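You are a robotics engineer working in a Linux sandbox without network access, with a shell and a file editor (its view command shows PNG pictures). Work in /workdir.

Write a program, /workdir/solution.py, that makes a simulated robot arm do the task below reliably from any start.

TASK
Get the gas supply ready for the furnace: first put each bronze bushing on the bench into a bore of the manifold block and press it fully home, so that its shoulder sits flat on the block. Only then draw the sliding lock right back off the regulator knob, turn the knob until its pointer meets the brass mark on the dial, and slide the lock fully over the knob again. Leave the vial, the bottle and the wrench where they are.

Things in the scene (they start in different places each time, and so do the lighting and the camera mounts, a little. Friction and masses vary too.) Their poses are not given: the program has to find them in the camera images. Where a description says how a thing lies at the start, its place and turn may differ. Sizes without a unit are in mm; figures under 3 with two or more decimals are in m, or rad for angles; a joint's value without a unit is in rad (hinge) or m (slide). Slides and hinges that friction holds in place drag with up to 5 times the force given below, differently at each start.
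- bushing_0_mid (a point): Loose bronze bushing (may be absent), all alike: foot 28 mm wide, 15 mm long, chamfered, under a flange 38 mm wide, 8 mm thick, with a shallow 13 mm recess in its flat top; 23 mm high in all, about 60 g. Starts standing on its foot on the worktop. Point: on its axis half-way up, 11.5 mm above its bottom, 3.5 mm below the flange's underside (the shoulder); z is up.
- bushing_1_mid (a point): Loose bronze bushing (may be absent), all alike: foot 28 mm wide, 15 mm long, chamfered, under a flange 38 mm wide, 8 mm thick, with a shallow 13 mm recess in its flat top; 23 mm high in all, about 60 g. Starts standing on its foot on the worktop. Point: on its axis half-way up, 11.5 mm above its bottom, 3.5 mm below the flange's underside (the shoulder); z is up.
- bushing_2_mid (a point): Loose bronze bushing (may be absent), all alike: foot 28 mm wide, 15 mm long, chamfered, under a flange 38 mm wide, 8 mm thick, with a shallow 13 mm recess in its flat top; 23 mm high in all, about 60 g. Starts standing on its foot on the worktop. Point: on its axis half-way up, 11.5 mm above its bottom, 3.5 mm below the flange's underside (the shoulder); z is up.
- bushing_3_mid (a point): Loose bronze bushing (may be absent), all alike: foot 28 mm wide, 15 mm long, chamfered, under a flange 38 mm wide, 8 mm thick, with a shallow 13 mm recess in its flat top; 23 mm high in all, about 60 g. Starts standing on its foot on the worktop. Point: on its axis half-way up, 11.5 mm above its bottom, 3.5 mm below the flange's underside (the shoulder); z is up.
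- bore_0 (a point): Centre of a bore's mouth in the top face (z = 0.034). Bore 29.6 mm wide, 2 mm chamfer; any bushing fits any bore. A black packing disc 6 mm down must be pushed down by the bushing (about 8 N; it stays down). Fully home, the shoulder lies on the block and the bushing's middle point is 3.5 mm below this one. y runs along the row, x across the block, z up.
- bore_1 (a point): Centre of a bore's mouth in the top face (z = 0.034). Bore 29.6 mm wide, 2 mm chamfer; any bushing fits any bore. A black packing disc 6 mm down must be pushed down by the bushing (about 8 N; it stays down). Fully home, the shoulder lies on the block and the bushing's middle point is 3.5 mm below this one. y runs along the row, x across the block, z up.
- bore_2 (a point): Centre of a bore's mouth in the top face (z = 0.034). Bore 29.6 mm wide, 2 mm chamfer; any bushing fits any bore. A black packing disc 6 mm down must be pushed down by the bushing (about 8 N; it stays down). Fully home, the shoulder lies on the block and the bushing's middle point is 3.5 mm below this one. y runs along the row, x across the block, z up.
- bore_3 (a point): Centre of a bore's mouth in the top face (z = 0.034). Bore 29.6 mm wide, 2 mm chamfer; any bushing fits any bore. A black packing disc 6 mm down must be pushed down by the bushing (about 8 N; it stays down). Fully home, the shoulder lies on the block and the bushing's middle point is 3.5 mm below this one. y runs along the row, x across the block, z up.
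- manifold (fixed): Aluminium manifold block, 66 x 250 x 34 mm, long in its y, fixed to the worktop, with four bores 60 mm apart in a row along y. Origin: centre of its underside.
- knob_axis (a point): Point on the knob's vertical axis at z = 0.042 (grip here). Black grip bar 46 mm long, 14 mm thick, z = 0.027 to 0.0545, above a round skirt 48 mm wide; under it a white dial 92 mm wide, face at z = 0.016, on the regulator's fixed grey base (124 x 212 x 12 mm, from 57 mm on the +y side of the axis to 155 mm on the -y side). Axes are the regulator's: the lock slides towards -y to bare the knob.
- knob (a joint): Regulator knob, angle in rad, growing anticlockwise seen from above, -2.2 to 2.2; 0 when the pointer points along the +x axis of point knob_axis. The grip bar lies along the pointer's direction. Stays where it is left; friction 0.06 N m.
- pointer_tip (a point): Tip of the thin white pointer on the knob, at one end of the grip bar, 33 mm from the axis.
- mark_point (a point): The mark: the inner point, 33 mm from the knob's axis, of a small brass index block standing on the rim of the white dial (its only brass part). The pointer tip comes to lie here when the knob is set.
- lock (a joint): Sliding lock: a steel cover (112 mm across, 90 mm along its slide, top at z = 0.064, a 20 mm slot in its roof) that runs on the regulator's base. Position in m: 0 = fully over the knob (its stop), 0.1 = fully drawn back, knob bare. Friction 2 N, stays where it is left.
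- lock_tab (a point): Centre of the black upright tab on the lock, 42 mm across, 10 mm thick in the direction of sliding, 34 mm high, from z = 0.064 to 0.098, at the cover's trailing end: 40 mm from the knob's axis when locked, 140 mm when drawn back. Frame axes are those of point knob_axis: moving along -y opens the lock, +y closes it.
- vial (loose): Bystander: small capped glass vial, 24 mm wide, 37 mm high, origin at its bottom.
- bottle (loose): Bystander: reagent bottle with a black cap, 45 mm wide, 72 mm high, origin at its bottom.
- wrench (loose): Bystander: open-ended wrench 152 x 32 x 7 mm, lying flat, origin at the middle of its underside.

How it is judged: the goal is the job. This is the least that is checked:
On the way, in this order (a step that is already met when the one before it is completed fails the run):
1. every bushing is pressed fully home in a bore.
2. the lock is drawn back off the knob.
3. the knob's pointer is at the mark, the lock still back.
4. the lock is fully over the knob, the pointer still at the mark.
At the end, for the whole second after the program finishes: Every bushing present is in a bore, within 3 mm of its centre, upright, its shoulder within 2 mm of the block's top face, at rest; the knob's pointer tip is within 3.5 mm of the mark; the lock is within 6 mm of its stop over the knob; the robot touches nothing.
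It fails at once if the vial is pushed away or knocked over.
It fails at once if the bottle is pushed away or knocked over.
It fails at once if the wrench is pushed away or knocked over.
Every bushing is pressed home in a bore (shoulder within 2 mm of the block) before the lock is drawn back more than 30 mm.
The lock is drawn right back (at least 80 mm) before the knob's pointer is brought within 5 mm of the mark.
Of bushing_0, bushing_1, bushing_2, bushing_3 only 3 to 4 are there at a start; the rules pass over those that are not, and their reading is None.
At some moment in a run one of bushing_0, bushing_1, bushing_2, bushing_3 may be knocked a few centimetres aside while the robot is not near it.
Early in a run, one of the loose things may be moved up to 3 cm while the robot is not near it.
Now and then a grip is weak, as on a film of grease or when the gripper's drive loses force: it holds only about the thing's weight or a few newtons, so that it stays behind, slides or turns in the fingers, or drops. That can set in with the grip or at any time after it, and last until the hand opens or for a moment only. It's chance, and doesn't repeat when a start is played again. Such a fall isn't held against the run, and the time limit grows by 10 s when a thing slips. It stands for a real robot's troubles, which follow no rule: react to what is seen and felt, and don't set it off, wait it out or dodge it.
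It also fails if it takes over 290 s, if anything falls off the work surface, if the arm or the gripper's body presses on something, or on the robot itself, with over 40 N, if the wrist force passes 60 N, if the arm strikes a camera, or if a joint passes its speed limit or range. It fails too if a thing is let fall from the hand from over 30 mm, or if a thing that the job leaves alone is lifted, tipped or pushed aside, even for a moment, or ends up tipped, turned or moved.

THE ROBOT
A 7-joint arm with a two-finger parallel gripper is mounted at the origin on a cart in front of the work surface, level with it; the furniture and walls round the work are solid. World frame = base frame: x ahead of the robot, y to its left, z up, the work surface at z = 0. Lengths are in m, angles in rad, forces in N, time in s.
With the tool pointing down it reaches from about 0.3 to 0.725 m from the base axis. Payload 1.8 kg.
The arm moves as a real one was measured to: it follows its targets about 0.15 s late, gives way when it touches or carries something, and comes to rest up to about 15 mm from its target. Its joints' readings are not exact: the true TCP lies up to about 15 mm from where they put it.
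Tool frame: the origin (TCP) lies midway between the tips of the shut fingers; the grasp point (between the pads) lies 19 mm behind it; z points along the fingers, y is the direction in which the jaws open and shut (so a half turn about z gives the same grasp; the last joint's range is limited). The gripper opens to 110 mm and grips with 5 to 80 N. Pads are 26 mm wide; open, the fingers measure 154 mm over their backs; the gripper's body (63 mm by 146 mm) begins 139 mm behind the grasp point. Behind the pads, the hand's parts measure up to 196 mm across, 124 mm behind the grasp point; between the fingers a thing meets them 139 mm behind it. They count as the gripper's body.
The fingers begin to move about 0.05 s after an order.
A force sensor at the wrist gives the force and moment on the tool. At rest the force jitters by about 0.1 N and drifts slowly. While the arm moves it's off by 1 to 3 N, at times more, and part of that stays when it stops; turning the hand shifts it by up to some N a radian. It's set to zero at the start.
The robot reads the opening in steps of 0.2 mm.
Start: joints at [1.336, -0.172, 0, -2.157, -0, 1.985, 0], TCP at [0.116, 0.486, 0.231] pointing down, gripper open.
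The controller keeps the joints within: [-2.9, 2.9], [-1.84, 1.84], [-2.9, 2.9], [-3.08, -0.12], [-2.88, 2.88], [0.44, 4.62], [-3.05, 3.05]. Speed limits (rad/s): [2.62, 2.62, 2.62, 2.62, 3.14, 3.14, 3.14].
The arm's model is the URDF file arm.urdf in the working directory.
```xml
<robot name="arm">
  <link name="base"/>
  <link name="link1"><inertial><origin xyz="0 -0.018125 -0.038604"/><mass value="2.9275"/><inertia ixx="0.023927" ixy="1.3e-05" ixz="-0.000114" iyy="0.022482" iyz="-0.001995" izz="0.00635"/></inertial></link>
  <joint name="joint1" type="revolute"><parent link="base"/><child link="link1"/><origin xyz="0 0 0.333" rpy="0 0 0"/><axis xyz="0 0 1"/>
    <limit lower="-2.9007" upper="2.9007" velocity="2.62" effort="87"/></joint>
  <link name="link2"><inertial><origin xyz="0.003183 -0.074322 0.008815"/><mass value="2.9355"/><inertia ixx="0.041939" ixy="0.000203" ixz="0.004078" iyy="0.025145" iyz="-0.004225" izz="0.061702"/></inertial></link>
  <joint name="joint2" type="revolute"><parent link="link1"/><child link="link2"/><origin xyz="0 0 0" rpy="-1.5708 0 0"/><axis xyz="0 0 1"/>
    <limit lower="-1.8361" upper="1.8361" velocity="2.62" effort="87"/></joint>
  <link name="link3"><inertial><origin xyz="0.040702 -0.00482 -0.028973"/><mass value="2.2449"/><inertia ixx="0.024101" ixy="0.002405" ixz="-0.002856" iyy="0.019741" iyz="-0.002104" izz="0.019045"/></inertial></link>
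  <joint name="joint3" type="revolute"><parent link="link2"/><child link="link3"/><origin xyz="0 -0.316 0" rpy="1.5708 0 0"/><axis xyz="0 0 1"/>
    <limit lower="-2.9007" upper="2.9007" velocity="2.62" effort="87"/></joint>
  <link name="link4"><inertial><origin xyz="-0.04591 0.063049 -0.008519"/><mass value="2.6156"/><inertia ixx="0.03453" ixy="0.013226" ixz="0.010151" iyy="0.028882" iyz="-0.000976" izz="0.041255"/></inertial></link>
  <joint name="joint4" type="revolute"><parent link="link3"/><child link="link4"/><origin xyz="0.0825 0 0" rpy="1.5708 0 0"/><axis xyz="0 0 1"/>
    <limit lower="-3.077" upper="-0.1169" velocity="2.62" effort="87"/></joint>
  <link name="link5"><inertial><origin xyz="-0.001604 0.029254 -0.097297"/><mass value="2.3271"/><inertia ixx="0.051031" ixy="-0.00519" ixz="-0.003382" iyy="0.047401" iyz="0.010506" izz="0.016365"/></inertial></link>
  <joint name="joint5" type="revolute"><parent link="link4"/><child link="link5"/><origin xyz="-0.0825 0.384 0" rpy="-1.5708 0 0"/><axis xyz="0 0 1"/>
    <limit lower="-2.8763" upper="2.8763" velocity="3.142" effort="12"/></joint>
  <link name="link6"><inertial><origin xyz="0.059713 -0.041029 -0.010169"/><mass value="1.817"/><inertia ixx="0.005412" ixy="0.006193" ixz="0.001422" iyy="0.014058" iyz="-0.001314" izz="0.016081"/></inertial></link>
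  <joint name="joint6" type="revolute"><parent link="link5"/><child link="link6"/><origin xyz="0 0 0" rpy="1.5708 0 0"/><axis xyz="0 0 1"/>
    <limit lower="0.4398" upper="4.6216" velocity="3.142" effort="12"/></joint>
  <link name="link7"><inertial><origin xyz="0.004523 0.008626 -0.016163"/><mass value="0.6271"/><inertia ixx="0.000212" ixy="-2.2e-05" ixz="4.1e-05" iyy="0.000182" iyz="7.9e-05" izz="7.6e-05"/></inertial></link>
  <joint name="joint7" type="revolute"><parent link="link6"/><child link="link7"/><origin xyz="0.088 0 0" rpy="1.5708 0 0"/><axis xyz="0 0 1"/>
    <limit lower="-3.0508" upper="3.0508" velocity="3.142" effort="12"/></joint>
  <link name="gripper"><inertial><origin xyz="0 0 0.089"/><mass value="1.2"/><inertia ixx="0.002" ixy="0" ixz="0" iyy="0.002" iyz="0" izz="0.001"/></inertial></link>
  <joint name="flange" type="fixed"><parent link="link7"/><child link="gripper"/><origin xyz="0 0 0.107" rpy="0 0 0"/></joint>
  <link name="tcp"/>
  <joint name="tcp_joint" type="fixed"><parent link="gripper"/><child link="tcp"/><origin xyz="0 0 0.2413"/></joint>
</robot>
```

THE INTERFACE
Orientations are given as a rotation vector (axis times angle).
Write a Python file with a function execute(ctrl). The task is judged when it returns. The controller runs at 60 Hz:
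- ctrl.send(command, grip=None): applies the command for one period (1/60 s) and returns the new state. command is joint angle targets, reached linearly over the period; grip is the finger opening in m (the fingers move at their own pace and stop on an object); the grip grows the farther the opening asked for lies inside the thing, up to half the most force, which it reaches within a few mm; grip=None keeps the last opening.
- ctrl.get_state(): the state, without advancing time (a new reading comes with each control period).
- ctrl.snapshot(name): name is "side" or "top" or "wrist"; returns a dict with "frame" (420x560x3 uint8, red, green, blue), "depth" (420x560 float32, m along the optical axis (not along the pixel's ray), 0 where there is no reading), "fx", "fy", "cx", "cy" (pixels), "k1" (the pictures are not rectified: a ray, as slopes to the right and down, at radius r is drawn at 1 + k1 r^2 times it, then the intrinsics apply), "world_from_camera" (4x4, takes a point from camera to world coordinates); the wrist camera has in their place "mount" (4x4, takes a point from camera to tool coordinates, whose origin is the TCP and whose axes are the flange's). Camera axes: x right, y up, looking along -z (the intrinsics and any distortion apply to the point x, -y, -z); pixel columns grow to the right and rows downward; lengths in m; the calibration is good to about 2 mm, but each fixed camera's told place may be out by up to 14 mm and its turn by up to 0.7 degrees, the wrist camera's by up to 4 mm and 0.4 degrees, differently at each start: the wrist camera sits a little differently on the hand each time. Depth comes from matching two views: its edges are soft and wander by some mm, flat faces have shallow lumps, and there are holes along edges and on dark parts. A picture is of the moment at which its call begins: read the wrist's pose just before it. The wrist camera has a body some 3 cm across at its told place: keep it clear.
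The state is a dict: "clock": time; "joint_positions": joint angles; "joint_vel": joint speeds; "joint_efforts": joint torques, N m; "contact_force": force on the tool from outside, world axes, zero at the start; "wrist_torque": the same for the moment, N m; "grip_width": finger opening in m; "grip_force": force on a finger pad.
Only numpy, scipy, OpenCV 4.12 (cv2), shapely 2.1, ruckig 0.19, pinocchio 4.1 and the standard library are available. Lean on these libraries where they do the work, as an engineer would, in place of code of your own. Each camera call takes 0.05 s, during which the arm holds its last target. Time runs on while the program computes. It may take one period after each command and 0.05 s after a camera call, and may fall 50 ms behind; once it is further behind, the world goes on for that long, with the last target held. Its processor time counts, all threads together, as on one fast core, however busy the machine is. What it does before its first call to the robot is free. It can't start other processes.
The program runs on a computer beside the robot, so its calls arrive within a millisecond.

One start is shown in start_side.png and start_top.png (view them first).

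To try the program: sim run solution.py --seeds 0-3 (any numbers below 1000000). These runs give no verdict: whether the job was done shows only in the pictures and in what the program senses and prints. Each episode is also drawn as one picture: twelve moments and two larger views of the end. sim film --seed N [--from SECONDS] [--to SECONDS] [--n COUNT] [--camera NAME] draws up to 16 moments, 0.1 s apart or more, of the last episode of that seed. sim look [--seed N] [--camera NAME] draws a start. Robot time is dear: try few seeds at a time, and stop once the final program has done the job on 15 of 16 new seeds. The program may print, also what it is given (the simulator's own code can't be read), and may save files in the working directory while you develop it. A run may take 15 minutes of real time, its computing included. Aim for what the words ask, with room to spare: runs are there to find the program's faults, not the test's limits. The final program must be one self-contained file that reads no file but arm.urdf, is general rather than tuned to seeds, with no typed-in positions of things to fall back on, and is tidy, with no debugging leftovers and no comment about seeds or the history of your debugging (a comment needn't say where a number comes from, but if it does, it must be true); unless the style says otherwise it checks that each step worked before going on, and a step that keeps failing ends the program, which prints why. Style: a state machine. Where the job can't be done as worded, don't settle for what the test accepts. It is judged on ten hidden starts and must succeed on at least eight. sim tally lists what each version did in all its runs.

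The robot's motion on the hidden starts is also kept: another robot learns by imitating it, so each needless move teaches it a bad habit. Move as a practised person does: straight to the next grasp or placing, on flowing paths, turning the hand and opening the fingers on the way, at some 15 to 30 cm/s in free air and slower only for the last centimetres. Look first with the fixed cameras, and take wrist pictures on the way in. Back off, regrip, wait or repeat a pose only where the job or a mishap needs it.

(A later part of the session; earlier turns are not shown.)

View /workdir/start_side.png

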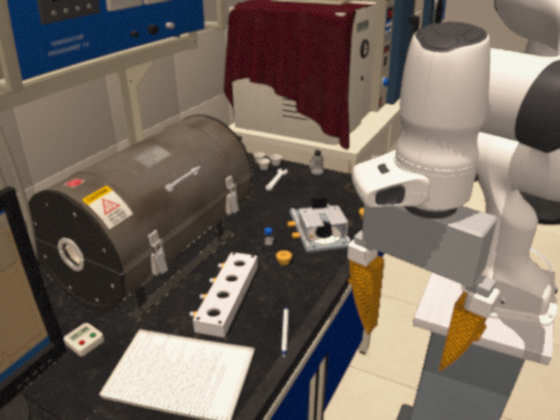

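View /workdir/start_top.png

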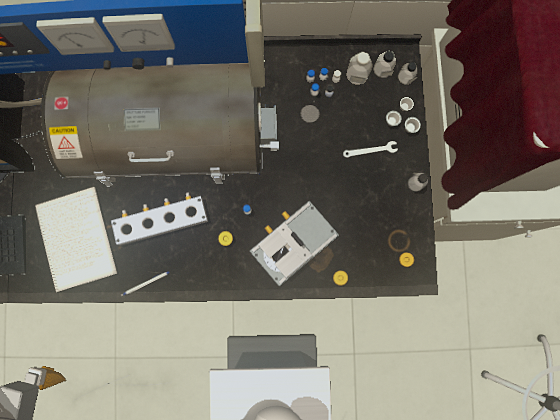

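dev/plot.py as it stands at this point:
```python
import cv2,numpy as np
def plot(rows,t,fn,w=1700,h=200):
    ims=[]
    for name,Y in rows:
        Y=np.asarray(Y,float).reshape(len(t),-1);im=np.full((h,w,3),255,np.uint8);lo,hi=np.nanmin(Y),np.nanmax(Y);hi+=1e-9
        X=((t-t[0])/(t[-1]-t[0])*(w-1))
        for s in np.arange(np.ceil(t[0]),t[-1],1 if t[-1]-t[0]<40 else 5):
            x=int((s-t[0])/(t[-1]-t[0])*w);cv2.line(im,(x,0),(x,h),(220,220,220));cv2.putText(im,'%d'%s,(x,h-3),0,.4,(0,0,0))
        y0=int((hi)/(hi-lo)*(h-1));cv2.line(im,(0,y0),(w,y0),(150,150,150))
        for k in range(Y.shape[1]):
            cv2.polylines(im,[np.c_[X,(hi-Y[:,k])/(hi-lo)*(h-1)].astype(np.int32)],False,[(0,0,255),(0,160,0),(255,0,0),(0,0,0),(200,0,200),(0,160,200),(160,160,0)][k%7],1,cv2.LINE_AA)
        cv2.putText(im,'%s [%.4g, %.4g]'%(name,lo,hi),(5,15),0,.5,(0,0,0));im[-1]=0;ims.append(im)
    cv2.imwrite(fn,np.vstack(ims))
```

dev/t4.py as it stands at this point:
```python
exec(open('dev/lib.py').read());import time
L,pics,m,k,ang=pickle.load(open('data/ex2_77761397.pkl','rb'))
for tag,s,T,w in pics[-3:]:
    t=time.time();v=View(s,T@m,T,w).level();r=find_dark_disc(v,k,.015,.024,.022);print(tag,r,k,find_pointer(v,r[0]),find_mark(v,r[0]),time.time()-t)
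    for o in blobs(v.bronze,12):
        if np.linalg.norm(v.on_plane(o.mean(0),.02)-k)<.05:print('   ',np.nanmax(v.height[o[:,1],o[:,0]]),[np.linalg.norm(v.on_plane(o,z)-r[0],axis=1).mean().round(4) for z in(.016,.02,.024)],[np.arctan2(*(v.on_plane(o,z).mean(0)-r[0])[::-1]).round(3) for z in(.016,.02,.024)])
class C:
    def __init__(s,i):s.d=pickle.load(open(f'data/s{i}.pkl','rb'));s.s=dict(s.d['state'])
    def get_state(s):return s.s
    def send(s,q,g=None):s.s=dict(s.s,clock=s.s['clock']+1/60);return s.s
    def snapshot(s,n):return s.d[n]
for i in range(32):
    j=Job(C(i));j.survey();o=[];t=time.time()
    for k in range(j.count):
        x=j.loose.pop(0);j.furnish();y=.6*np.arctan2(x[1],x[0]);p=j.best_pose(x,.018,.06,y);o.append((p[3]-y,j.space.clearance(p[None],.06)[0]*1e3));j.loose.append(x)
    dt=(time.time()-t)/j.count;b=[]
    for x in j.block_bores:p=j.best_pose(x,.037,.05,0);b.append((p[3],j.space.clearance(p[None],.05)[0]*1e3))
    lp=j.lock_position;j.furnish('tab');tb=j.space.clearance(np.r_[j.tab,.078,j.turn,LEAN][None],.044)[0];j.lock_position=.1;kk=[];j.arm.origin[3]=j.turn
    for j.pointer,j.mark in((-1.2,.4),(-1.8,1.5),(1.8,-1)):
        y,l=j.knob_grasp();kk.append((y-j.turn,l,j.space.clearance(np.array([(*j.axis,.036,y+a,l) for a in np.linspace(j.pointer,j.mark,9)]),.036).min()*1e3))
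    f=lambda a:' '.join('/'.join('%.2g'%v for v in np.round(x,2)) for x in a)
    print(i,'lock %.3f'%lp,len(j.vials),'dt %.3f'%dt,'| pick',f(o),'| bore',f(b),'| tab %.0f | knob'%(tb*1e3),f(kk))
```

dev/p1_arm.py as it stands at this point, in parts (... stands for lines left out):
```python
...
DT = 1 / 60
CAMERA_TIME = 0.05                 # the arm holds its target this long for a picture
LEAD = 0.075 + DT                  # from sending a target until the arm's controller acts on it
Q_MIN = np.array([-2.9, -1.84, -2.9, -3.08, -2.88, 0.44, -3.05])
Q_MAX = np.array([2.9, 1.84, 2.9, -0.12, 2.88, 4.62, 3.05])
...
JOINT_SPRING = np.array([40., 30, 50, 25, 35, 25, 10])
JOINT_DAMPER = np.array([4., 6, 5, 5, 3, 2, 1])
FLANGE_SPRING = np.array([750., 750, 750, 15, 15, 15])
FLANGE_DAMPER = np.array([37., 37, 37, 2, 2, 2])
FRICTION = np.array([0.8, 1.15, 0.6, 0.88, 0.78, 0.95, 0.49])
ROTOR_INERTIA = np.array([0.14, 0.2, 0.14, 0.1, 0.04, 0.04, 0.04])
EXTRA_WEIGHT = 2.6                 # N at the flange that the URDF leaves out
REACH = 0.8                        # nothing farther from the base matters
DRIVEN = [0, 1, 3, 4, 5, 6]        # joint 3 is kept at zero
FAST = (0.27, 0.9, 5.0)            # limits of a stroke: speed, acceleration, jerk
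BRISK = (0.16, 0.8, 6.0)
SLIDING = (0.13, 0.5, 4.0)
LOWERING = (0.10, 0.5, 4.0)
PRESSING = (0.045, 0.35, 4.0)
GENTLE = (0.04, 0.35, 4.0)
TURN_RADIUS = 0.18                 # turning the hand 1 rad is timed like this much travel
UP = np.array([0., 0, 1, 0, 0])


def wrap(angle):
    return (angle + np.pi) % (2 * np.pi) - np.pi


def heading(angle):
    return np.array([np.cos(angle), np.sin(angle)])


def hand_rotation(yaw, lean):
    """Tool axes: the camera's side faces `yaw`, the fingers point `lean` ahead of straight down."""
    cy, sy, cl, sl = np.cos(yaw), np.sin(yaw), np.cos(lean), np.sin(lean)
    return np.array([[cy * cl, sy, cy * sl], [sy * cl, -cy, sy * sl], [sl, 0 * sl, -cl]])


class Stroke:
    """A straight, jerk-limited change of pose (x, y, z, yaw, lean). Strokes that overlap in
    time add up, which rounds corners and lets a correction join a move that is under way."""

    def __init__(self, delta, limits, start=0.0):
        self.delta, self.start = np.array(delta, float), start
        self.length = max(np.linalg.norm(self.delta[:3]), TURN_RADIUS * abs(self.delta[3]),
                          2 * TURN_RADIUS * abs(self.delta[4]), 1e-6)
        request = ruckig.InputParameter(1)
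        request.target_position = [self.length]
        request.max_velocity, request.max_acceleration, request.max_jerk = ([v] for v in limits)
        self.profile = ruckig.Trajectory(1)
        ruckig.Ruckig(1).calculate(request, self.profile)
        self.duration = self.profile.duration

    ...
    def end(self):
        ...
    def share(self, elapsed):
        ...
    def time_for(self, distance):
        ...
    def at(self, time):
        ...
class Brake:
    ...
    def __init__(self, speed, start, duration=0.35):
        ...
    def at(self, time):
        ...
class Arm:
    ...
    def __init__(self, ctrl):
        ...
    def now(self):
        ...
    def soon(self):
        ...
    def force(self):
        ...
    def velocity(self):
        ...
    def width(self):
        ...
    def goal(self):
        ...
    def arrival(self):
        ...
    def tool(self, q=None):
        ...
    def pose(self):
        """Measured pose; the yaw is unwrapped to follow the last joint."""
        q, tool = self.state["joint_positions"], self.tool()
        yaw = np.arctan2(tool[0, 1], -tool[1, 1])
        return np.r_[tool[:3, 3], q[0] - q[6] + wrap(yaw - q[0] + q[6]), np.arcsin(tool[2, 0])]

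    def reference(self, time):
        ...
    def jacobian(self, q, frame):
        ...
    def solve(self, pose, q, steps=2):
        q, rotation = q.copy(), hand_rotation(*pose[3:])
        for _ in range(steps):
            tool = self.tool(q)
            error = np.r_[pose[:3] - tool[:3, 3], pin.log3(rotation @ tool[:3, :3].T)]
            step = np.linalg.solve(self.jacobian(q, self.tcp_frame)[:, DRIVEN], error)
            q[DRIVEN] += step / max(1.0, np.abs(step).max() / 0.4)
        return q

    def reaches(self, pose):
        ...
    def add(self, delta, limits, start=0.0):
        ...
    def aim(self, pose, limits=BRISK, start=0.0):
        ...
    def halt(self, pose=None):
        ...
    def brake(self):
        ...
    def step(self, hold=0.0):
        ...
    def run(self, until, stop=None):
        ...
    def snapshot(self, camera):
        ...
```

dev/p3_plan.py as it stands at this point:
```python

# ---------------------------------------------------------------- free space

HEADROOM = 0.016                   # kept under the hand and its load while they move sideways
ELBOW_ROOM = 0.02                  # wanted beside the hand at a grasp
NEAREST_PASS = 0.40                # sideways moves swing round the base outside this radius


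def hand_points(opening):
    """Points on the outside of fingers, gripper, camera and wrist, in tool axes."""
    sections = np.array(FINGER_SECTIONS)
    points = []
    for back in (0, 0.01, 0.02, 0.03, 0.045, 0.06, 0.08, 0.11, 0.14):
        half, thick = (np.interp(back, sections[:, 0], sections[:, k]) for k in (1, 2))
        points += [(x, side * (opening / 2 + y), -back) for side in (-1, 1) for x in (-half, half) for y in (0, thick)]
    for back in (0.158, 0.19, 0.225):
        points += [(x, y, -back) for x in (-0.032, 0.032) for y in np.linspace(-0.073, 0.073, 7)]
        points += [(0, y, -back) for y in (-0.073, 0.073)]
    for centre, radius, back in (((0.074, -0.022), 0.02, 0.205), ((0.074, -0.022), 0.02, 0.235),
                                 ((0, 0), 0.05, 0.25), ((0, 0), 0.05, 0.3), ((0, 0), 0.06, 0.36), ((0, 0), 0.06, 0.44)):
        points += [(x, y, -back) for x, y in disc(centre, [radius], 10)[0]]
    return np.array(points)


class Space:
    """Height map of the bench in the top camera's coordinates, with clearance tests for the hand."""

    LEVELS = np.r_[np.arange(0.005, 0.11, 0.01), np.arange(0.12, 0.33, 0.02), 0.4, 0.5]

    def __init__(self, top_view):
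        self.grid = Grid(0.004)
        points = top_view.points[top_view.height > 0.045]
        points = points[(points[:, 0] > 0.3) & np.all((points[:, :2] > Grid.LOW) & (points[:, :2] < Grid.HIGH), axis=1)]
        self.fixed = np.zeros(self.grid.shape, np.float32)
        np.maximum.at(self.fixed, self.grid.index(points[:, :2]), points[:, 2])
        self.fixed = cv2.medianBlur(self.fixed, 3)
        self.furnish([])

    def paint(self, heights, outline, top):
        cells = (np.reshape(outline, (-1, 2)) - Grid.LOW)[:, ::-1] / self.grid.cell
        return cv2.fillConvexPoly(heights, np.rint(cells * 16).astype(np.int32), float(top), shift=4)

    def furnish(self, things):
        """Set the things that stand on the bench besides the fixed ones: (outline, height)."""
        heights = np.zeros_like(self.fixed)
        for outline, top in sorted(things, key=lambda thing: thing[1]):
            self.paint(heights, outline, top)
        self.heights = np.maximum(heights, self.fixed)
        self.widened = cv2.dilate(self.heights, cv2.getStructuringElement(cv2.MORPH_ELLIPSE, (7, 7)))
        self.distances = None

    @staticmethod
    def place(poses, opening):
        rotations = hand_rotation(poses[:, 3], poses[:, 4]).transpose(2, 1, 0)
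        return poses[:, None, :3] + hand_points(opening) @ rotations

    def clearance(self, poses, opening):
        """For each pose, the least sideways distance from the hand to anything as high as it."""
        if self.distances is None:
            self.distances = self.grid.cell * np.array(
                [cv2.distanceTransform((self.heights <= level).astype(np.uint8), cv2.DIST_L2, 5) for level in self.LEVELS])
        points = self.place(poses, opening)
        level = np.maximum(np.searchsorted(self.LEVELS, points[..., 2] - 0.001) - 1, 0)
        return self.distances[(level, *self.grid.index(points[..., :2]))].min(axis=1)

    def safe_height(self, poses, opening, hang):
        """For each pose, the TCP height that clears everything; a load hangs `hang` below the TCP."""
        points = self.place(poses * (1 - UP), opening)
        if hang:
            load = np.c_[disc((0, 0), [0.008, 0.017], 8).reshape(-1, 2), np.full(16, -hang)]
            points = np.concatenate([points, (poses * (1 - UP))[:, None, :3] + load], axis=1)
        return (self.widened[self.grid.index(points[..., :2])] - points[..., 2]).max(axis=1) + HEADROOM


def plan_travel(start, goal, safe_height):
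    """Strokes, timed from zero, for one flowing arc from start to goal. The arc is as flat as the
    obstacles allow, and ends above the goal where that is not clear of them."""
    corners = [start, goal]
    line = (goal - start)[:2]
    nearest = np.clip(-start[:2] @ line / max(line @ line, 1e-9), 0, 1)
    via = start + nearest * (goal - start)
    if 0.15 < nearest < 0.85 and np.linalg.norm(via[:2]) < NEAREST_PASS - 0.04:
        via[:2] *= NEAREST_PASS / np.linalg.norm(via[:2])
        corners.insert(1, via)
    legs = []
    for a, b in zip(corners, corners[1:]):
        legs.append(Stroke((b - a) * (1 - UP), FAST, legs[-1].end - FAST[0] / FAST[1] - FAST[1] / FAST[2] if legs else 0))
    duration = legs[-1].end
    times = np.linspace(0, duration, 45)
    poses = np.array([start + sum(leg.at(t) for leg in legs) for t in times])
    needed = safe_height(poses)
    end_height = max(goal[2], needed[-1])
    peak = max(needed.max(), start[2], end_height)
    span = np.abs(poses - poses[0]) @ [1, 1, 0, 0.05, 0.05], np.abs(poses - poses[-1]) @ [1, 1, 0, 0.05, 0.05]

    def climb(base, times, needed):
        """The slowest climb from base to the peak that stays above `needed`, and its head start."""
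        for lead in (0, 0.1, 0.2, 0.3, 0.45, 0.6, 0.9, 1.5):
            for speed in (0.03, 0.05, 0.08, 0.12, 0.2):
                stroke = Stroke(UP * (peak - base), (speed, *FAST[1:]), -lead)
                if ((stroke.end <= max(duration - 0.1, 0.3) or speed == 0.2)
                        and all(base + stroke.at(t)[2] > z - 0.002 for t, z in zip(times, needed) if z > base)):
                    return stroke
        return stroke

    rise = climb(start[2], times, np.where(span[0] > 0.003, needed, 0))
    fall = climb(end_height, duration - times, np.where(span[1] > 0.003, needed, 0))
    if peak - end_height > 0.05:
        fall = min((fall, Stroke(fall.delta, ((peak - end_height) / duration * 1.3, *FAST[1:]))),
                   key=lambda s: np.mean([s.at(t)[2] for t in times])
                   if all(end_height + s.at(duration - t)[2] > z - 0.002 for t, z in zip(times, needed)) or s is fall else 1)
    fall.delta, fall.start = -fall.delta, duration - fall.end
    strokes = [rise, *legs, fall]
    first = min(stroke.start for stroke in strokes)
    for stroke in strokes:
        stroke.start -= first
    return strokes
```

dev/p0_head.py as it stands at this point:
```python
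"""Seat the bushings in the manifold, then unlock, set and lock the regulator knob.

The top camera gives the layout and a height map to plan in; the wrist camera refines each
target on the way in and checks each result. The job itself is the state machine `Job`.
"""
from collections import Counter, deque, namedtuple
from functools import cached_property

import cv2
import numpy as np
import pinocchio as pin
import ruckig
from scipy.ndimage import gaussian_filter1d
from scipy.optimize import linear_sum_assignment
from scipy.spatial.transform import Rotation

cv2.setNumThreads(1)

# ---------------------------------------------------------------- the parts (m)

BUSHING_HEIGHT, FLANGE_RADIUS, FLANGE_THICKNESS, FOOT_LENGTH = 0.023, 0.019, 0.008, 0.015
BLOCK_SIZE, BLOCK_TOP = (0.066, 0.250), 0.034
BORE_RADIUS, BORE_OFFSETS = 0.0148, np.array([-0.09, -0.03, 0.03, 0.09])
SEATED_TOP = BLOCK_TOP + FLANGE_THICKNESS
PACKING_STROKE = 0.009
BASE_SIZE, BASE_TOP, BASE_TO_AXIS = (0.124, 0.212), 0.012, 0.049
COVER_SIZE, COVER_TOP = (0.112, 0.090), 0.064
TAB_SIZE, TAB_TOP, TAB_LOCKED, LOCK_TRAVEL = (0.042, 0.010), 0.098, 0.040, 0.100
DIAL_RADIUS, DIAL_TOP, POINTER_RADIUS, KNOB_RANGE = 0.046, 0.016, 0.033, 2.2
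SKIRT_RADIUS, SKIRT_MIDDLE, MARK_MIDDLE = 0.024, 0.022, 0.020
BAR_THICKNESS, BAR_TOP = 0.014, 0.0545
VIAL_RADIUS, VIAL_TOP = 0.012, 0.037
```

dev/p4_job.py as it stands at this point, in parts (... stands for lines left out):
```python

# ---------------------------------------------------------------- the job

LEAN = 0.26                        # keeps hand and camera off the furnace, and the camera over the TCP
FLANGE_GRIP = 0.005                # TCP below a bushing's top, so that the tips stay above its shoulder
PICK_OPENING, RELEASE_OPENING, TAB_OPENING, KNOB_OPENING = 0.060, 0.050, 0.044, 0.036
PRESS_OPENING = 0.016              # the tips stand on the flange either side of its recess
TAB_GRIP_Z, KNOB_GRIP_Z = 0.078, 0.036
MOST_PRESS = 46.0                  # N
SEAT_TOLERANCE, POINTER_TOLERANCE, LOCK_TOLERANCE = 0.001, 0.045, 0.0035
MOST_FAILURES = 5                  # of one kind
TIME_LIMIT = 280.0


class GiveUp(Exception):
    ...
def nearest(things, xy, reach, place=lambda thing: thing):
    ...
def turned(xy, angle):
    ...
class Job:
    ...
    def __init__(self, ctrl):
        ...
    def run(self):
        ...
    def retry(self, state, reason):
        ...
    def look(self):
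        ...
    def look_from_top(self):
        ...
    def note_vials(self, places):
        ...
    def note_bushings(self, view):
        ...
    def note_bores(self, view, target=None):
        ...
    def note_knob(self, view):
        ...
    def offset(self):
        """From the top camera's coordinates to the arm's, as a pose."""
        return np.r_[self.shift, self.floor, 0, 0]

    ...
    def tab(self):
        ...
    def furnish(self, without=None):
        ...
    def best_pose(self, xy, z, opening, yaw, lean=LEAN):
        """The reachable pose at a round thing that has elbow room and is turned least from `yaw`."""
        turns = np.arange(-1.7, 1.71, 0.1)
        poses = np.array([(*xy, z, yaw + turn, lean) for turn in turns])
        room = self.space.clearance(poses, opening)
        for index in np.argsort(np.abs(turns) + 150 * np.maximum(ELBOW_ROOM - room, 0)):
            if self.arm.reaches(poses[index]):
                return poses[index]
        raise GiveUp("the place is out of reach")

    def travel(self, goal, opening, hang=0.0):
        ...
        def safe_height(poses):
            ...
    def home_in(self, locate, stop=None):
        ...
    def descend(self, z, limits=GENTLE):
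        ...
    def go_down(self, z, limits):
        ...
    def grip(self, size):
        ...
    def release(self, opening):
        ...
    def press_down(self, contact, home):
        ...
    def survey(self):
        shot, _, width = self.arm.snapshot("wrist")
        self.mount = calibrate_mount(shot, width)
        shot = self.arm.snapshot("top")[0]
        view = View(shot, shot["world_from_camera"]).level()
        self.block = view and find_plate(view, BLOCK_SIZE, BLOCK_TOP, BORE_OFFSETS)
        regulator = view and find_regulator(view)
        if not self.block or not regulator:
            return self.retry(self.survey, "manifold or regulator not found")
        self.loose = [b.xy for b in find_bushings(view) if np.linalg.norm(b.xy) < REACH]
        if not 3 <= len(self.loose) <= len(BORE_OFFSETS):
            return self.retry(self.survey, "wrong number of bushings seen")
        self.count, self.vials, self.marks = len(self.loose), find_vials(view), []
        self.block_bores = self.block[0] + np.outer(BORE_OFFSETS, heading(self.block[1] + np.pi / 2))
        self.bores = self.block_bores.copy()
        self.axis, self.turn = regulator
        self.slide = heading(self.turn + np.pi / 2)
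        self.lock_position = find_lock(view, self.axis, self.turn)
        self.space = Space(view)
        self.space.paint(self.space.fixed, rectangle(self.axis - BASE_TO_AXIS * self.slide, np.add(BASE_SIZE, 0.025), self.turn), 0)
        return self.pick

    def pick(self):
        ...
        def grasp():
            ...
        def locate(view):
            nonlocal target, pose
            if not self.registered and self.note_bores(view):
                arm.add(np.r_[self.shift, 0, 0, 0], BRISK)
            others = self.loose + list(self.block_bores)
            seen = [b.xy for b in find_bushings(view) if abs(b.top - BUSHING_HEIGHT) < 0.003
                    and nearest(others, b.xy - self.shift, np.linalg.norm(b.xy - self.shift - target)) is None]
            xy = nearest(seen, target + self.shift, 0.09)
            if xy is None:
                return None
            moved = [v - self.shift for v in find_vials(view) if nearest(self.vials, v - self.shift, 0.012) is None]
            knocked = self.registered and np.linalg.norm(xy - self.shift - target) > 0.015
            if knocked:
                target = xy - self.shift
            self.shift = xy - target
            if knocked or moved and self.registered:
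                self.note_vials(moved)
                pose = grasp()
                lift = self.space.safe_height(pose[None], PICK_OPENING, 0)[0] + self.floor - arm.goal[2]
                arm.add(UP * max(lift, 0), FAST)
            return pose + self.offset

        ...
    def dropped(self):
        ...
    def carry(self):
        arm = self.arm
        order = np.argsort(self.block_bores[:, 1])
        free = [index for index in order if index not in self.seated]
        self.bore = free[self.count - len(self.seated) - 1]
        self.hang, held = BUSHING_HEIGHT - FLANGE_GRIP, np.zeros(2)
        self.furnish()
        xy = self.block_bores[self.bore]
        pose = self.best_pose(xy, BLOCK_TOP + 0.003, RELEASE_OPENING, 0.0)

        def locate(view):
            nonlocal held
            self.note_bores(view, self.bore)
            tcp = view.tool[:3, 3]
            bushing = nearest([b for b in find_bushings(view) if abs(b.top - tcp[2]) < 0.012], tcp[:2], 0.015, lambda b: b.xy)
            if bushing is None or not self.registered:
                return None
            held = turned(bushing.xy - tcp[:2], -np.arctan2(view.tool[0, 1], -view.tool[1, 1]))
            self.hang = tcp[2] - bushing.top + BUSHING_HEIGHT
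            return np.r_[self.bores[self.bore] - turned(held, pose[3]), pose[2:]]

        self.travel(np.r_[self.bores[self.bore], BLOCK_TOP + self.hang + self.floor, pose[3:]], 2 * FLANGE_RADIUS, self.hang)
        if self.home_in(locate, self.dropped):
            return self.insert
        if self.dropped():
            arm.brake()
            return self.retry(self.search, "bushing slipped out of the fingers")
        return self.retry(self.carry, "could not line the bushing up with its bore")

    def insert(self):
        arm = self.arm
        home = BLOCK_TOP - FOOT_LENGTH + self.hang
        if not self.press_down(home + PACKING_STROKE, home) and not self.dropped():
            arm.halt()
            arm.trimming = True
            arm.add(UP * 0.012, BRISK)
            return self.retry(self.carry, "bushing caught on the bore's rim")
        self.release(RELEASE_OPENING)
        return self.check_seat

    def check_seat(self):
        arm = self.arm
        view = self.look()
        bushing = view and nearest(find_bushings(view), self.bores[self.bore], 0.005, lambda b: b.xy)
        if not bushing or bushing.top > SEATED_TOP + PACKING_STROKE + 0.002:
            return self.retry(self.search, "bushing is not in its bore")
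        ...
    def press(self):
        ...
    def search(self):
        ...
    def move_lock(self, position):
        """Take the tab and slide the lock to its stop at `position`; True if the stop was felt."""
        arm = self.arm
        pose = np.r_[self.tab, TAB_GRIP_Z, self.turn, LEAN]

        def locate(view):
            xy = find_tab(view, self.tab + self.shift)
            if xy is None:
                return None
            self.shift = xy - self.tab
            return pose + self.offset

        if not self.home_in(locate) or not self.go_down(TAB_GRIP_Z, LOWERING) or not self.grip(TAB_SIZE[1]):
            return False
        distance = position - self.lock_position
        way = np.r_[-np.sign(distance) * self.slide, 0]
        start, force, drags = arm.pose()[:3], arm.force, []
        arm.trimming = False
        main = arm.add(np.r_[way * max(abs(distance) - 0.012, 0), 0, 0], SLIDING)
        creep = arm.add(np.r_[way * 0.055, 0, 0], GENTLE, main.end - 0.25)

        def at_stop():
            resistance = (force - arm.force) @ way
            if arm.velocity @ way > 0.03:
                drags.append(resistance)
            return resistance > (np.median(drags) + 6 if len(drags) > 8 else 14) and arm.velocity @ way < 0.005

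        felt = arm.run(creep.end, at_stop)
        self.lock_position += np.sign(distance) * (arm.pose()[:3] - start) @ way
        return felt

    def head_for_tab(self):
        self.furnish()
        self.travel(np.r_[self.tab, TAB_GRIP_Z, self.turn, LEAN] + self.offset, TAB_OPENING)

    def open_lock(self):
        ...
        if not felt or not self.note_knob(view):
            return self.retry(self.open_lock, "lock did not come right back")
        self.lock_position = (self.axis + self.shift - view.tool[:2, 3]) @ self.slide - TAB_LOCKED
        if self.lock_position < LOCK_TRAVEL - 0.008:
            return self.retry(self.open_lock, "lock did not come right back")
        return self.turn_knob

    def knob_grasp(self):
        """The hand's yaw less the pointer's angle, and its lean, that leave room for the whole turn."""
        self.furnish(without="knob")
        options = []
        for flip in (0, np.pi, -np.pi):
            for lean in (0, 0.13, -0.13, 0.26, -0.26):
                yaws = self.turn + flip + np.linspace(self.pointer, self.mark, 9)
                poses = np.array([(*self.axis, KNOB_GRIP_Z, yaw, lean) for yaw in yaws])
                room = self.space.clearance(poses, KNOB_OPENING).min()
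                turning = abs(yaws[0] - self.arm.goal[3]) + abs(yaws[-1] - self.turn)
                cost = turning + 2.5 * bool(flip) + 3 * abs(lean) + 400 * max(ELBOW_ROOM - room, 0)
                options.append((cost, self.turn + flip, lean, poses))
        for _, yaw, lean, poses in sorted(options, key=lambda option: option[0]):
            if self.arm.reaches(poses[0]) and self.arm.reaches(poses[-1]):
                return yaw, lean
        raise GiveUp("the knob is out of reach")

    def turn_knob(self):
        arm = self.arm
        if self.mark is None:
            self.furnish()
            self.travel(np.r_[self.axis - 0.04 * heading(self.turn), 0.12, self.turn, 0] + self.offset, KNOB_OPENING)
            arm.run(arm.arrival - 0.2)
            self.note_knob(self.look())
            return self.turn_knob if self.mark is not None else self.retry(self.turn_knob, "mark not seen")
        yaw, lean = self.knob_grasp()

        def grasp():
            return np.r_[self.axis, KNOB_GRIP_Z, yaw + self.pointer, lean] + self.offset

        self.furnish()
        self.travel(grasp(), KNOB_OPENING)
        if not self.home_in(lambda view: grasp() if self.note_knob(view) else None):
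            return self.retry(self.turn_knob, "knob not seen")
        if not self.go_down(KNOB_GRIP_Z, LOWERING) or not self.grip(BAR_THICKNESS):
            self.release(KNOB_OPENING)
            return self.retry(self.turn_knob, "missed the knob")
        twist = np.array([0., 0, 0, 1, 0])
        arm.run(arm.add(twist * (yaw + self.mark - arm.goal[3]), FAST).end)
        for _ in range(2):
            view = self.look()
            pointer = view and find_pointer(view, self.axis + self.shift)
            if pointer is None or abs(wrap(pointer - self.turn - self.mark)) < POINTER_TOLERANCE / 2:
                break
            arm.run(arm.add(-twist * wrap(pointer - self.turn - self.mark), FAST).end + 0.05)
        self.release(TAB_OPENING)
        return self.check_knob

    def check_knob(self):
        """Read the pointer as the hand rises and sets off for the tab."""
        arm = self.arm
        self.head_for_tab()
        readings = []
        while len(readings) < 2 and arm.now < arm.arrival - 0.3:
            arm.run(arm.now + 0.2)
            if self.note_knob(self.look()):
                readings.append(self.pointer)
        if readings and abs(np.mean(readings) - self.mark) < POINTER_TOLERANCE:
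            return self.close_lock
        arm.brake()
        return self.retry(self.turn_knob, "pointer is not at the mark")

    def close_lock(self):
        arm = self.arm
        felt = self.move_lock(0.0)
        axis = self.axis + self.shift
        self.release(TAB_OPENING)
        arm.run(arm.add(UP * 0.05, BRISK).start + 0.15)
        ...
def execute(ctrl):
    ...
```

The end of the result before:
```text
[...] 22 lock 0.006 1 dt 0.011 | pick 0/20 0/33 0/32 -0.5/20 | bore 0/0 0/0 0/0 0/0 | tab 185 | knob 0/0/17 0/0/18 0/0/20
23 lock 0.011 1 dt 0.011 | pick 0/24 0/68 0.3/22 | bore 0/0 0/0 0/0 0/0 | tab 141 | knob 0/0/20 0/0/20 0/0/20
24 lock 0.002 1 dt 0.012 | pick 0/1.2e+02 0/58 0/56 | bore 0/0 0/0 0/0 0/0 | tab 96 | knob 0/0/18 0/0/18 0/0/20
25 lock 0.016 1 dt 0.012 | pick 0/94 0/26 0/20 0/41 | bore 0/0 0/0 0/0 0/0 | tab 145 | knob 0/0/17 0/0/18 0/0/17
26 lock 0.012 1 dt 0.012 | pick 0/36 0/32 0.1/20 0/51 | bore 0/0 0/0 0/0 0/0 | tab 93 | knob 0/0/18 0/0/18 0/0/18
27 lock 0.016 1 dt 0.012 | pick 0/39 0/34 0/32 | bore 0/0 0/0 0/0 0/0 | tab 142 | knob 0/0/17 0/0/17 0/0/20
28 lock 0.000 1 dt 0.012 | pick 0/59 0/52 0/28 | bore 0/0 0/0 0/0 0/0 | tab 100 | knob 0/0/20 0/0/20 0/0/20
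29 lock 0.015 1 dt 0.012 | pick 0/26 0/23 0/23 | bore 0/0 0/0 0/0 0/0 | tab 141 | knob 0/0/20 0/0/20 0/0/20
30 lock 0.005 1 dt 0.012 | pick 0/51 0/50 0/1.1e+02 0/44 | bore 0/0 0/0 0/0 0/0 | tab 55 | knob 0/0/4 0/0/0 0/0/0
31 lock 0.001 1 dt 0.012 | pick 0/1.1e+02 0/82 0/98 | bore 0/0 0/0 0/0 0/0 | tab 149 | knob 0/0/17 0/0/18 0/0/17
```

```bash
cd /workdir; cat > dev/t5.py <<'E'
exec(open('dev/t4.py').read().split("L,pics")[0]);exec('class C'+open('dev/t4.py').read().split("class C")[1].split("for i in range(32)")[0])
ims=[]
for i in (3,16,17,30):
    c=C(i);j=Job(c);j.survey();j.lock_position=.1;j.furnish('knob');H=j.space.heights
    col=lambda h:cv2.applyColorMap(np.clip(np.array(h,float).reshape(np.shape(h) if np.ndim(h) else (1,1))/.5*255,0,255).astype(np.uint8),cv2.COLORMAP_TURBO)
    im=cv2.resize(col(H),None,fx=6,fy=6,interpolation=0)
    for a in(-1.1,0,1.5):
        for p in j.space.place(np.array([[*j.axis,.036,j.turn+a,0]]),.036)[0]:
            q=((p[:2]-Grid.LOW)/.004+.5)*6;cv2.circle(im,(int(q[1]),int(q[0])),3,(255,255,255),-1);cv2.circle(im,(int(q[1]),int(q[0])),2,col(p[2])[0,0].tolist(),-1)
    ims.append(im[750:1320,650:1220][::-1,::-1])
    best=[]
    for end in(.5,1.,1.6):
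      R=[(j.space.clearance(np.linspace([*j.axis,.036,j.turn-1.1,l0],[*j.axis,.036,j.turn+end,l1],14),.03).min()*1e3,l0,l1) for l0 in np.arange(-.3,.5,.1) for l1 in np.arange(-.3,.6,.1)]
      best.append(np.round(max(R,key=lambda r:r[0]-3*abs(r[1])-3*abs(r[2])),2))
    print(i,j.axis,best)
d=c.d['side']['frame'];ims.append(cv2.resize(d[0:228,110:338,::-1],(570,570),interpolation=2));ims.append(cv2.resize(c.d['top']['frame'][20:210,190:380,::-1],(570,570),interpolation=2))
sheet(ims,3)
E
python3 dev/t5.py
```

View /workdir/a.png

```text
3 [ 0.6758 -0.0738] [array([0., 0., 0.]), array([0., 0., 0.]), array([0., 0., 0.])]
16 [ 0.6525 -0.0637] [array([0., 0., 0.]), array([0., 0., 0.]), array([0., 0., 0.])]
17 [ 0.6284 -0.0548] [array([0., 0., 0.]), array([ 4. , -0.3,  0.4]), array([0., 0., 0.])]
30 [ 0.6802 -0.0952] [array([ 8. , -0.3,  0.2]), array([ 8. , -0.1,  0.1]), array([ 8. , -0.2,  0.3])]
```

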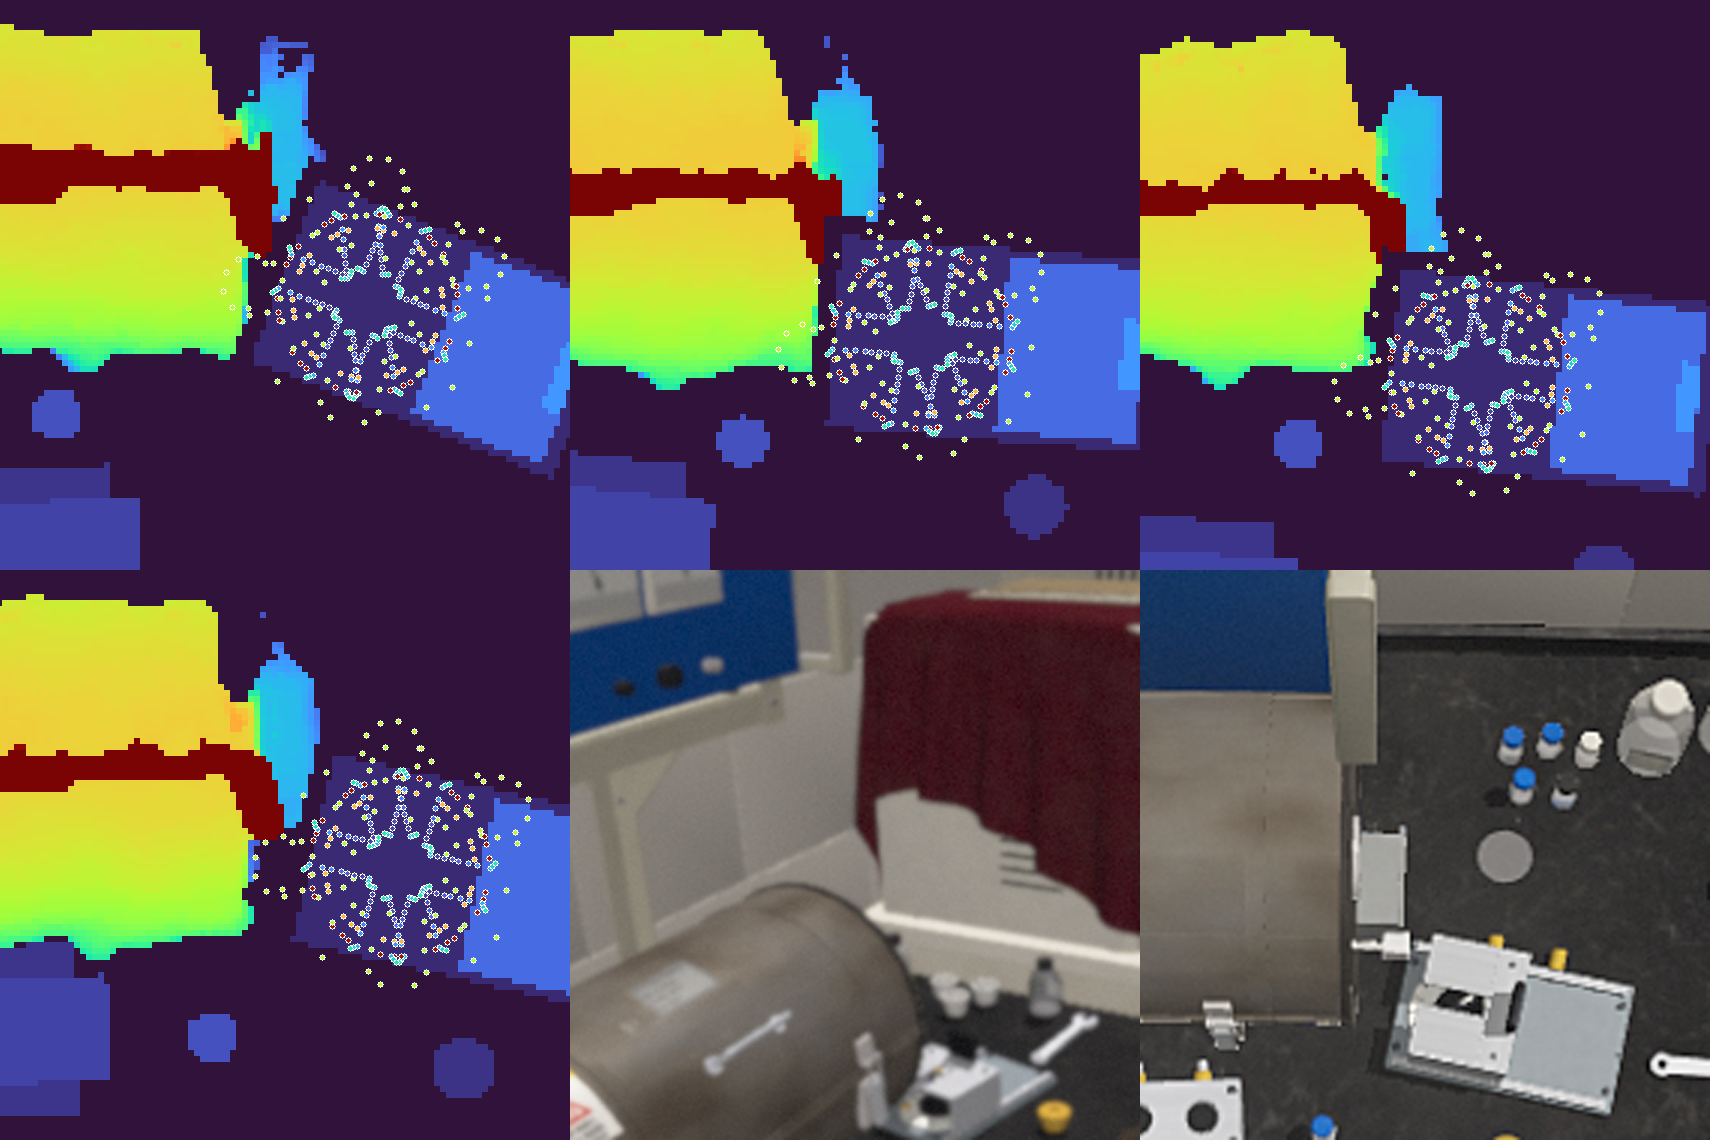

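```bash
cd /workdir; cat > dev/ed.py <<'E'
def edit(fn,*pairs):
    s=open('dev/'+fn+'.py').read()
    for a,b in zip(pairs[::2],pairs[1::2]):
        assert a in s,(fn,a)
        s=s.replace(a,b)
    open('dev/'+fn+'.py','w').write(s)
def between(fn,a,b,new):
    s=open('dev/'+fn+'.py').read();i=s.index(a);j=s.index(b,i) if b else len(s)
    open('dev/'+fn+'.py','w').write(s[:i]+new+s[j:])
E
python3 - <<'E'
exec(open('dev/ed.py').read())
between('p1_arm','def hand_rotation','class Stroke','''def make_pose(xy, z, yaw, lean=0.0):
    """A pose is (x, y, z, yaw, tilt x, tilt y): the camera's side of the hand faces `yaw`, and the
    fingers point off straight down by the tilt. A lean is a tilt about the jaws' axis."""
    return np.r_[xy, z, yaw, lean * heading(yaw)]


def moved(xy=(0, 0), z=0.0, yaw=0.0):
    """A change of pose."""
    return np.r_[xy, z, yaw, 0, 0]


def hand_rotation(pose):
    cos, sin = heading(pose[3])
    return pin.exp3(np.array([pose[5], -pose[4], 0])) @ np.array([[cos, sin, 0], [sin, -cos, 0], [0, 0, -1]])


def hand_angles(rotation):
    """Yaw and tilt of tool axes."""
    fingers = rotation[:, 2]
    tilt = fingers[:2] / np.sinc(np.arccos(min(-fingers[2], 1.0)) / np.pi)
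    upright = pin.exp3(np.array([-tilt[1], tilt[0], 0])) @ rotation
    return np.arctan2(upright[1, 0], upright[0, 0]), tilt


''')
edit('p1_arm','UP = np.array([0., 0, 1, 0, 0])','UP = np.array([0., 0, 1, 0, 0, 0])','change of pose (x, y, z, yaw, lean). Strokes that overlap in\n    time add up, which','change of pose. Strokes that overlap in time add up,\n    which',
'abs(self.delta[4])','np.linalg.norm(self.delta[4:])','yaw = np.arctan2(tool[0, 1], -tool[1, 1])','yaw, tilt = hand_angles(tool[:3, :3])','np.arcsin(tool[2, 0])]','tilt]','hand_rotation(*pose[3:])','hand_rotation(pose)')
edit('p3_plan','hand_rotation(poses[:, 3], poses[:, 4]).transpose(2, 1, 0)','np.array([hand_rotation(pose).T for pose in poses])','0.05, 0.05]','0.05, 0.05, 0.05]',
'top_view.points[top_view.height > 0.045]','top_view.points[(top_view.height > 0.045) & (top_view.height < 0.6)]','def hand_points','@cache\ndef hand_points',
'''    def furnish(self, things):''','''    def clear(self, outline, top):
        """Forget what was seen inside an outline up to a height, because it can move."""
        self.fixed[(self.paint(np.zeros_like(self.fixed), outline, 1) > 0) & (self.fixed < top)] = 0

    def furnish(self, things):''')
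edit('p0_head','import cached_property','import cache, cached_property')
between('p4_job','    def knob_grasp','    def turn_knob','''    def knob_grasp(self):
        """The hand's yaw less the pointer's angle, and its tilt, that leave room for the whole turn."""
        self.space.furnish([])
        tilts = np.vstack([(0, 0), *disc((0, 0), [0.06, 0.12, 0.18, 0.25], 8)])
        options = []
        for flip in (0, -np.copysign(np.pi, self.pointer + self.mark)):
            yaws = self.turn + flip + np.linspace(self.pointer, self.mark, 8)
            turning = abs(yaws[0] - self.arm.goal[3]) + abs(yaws[-1] - self.turn) + 2.5 * bool(flip)
            for tilt in tilts:
                poses = np.array([(*self.axis, KNOB_GRIP_Z, yaw, *tilt) for yaw in yaws])
                lack = max(ELBOW_ROOM - self.space.clearance(poses, KNOB_OPENING).min(), 0)
                options.append((turning + 10 * np.linalg.norm(tilt) + 300 * lack, self.turn + flip, tilt, poses))
                if not lack:
                    break
        for _, yaw, tilt, poses in sorted(options, key=lambda option: option[0]):
            if self.arm.reaches(poses[0]) and self.arm.reaches(poses[-1]):
                return yaw, tilt
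        raise GiveUp("the knob is out of reach")

''')
edit('p4_job','np.r_[self.shift, self.floor, 0, 0]','moved(self.shift, self.floor)','np.array([(*xy, z, yaw + turn, lean) for turn in turns])','np.array([make_pose(xy, z, yaw + turn, lean) for turn in turns])',
'np.r_[self.shift, 0, 0, 0]','moved(self.shift)','BLOCK_TOP + 0.003, RELEASE','SEATED_TOP, RELEASE','-np.arctan2(view.tool[0, 1], -view.tool[1, 1])','-hand_angles(view.tool[:3, :3])[0]',
'np.r_[self.tab, TAB_GRIP_Z, self.turn, LEAN]','make_pose(self.tab, TAB_GRIP_Z, self.turn, LEAN)','np.r_[way * max(abs(distance) - 0.012, 0), 0, 0]','moved(way[:2] * max(abs(distance) - 0.012, 0))','np.r_[way * 0.055, 0, 0]','moved(way[:2] * 0.055)',
'np.r_[self.axis - 0.04 * heading(self.turn), 0.12, self.turn, 0]','make_pose(self.axis - 0.04 * heading(self.turn), 0.12, self.turn, LEAN)','yaw, lean = self.knob_grasp()','yaw, tilt = self.knob_grasp()','yaw + self.pointer, lean]','yaw + self.pointer, tilt]',
'        twist = np.array([0., 0, 0, 1, 0])\n','','twist * (yaw + self.mark - arm.goal[3])','moved(yaw=yaw + self.mark - arm.goal[3])','-twist * wrap(pointer - self.turn - self.mark)','moved(yaw=wrap(self.turn + self.mark - pointer))',
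'self.space.paint(self.space.fixed, rectangle(self.axis - BASE_TO_AXIS * self.slide, np.add(BASE_SIZE, 0.025), self.turn), 0)','self.space.clear(rectangle(self.axis - BASE_TO_AXIS * self.slide, np.add(BASE_SIZE, 0.02), self.turn), TAB_TOP + 0.015)',
'            moved = [v','            shoved = [v','if knocked or moved and','if knocked or shoved and','self.note_vials(moved)','self.note_vials(shoved)','KNOB_GRIP_Z = 0.078, 0.036','KNOB_GRIP_Z = 0.078, 0.038')
E
cat > dev/debug.py <<'E'

import pickle, time as _time
def execute(ctrl):
    np.set_printoptions(precision=4,suppress=True,linewidth=200)
    j=Job(ctrl);a=j.arm;L=[];pics=[];ev=[];st=a.step;sn=a.snapshot;sends=[]
    def step(hold=0.):
        t0=a.now;st(hold);L.append((a.now,a.pose()-a.reference(a.now),a.pose(),a.force,a.push[2],a.width,a.state['grip_force'],j.floor))
        if a.now-t0>.04:ev.append((a.now,'LAG %.2f'%(a.now-t0)))
    def snap(c):
        r=sn(c);pics.append((a.now,ev[-1][1] if ev else '',c,r));return r
    a.step=step;a.snapshot=snap
    def w(name,state):
        f=getattr(j,name)
        def g(*x,**k):
            if state:ev.append((a.now,name))
            r=f(*x,**k)
            if name=='check_seat':
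                print('  %.1f seat bore %d proud %.1f hang %.1f'%(a.now,j.bore,getattr(j,'proud',9)*1e3,j.hang*1e3),'maxF %.0f'%max(l[3][2] for l in L[-90:]),'lat %.0f'%max(np.hypot(*l[3][:2]) for l in L[-90:]))
            if name=='check_knob':print('  %.1f knob pointer %.3f mark %.3f'%(a.now,j.pointer,j.mark))
            if name=='knob_grasp':print('  knob from %.2f to %.2f'%(j.pointer,j.mark),r[0]-j.turn,r[1])
            if name in('open_lock','close_lock'):print('  %.1f %s %.1f'%(a.now,name,j.lock_position*1e3))
            if name=='grip' and (not r or a.state['grip_force']<35):print('  grip',r,a.width,a.state['grip_force'])
            return r
        g.__name__=name;setattr(j,name,g)
    for n in 'survey pick carry insert check_seat press search open_lock turn_knob check_knob close_lock stand_up'.split():
        if hasattr(j,n):w(n,True)
    for n in('knob_grasp','grip'):w(n,False)
    if 'HOOK' in globals():HOOK(j)
    try:j.run()
    finally:
        key='%d'%(abs(j.mount[:3,3]).sum()*1e7%1e5);print('  log',key,[e for e in ev if 'LAG' in e[1]])
        pickle.dump((L,pics,ev,j.mount),open('data/run_%s.pkl'%key,'wb'))
E
cat > dev/build.sh <<'E'
cd /workdir; cat dev/p0_head.py dev/p1_arm.py dev/p2_view.py dev/p3_plan.py dev/p4_job.py > solution.py; cat solution.py dev/debug.py > dev/dbg.py
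E
cat > dev/pl.py <<'E'
exec(open('dev/lib.py').read());import sys;sys.path.insert(0,'dev');from plot import plot
L,pics,ev,m=pickle.load(open('data/run_%s.pkl'%sys.argv[1],'rb'));lo,hi=(map(float,sys.argv[2:4]) if len(sys.argv)>2 else (0,999))
t,e,p,f,pu,w,gf,fl=map(np.array,zip(*[l for l in L if lo<=l[0]<=hi]));v=np.gradient(p,t,axis=0)
plot([('e',np.clip(e[:,:3]*1e3,-6,6)),('z',np.minimum(p[:,2]-fl,.14)),('speed',np.c_[np.linalg.norm(v[:,:3],axis=1),v[:,2]]),('ang',p[:,3:]),('F',np.c_[f,-pu]),('w',np.c_[w*1e3,gf])],t,'a.png',h=230,w=1900)
print([('%.1f'%a,b) for a,b in ev if lo<=a<=hi])
ims=[cv2.putText(cv2.resize(r[0]['frame'][...,::-1],None,fx=.68,fy=.68,interpolation=3),'%.1f %s'%(tt,n),(5,20),0,.6,(0,255,0),2) for tt,n,c,r in pics if lo<=tt<=hi]
sheet(ims[:30],5,'b.png')
E
cat > dev/t5.py <<'E'
exec(open('dev/t4.py').read().split("L,pics")[0]);exec('class C'+open('dev/t4.py').read().split("class C")[1].split("for i in range(32)")[0])
for i in (1,3,5,6,9,16,17,19,29,30):
    c=C(i);j=Job(c);j.survey();j.furnish();j.arm.origin[3]=j.turn;o=[]
    for x in j.block_bores:p=j.best_pose(x,.042,.05,0);o.append((p[3],j.space.clearance(p[None],.05)[0]*1e3))
    k=[];t=time.time()
    for j.pointer,j.mark in((-1.1,.5),(-1.1,1.6)):
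        y,l=j.knob_grasp();k+=[y-j.turn,*l,j.space.clearance(np.array([(*j.axis,.036,y+a,*l) for a in np.linspace(j.pointer,j.mark,30)]),.036).min()*1e3]
    print(i,np.round(o,1).ravel(),np.round(k,2),(time.time()-t)/2)
E
python3 dev/t5.py; sh dev/build.sh; sim run dev/dbg.py --seeds 0-0
```

```text
1 [ 0.  46.4  0.  64.   0.  76.   0.  89.6] [ 0.    0.04  0.04 21.58  0.    0.08  0.08 21.58] 0.012988805770874023
3 [  0.   68.    0.   68.8   0.   91.9   0.  119.9] [ 0.    0.18  0.18 22.4   0.    0.18  0.18 22.4 ] 0.017682433128356934
5 [ 0.  30.4  0.  25.6  0.2 20.   0.1 16. ] [  0.     0.     0.   109.59   0.     0.     0.   109.59] 0.010418295860290527
6 [ 0.  42.4  0.  62.4  0.  63.9  0.  60. ] [ 0.    0.18  0.   28.    0.    0.18  0.   20.  ] 0.014436960220336914
9 [ 0. 32.  0. 36.  0. 56.  0. 68.] [ 0.    0.08  0.08 25.58  0.    0.08  0.08 25.59] 0.013071298599243164
16 [ 0.  49.5  0.7 20.  -0.9 20.8  0.  57.6] [ 0.    0.18  0.18 21.58  0.    0.18  0.18 21.58] 0.017199277877807617
17 [  0.   84.    0.   99.9   0.  124.    0.  123.9] [ 0.    0.13  0.13 20.79  0.    0.13  0.13 21.58] 0.015050292015075684
19 [ 0.  76.   0.  68.   0.  63.9  0.  40. ] [ 0.    0.    0.   74.36  0.    0.    0.   63.94] 0.013066887855529785
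29 [ 0.  51.2  0.  37.6  0.  36.   0.  25.6] [ 0.    0.    0.   88.79  0.    0.    0.   79.09] 0.009581327438354492
30 [ 0.  36.   0.  32.   0.  44.   0.  52.8] [ 0.    0.18  0.18 21.58  0.    0.18  0.18 21.58] 0.01670670509338379
seed 0: ran (7.4 s, 0.27 s of it while the program computed)
  peaks (forces smoothed over 0.04 s; joint_speed as a share of its limit): {'wrist_N': 3.89, 'joint_speed': 0.28}
  printed:
      grip False 0.032661 40.0003170222044
    3.9 s: missed the bushing.
    Gave up in state search: lost.
      log 71219 [(0.4167, 'LAG 0.23')]
seed 0 drawn, picture: /workdir/pics/film_41_0.png
1 run
```

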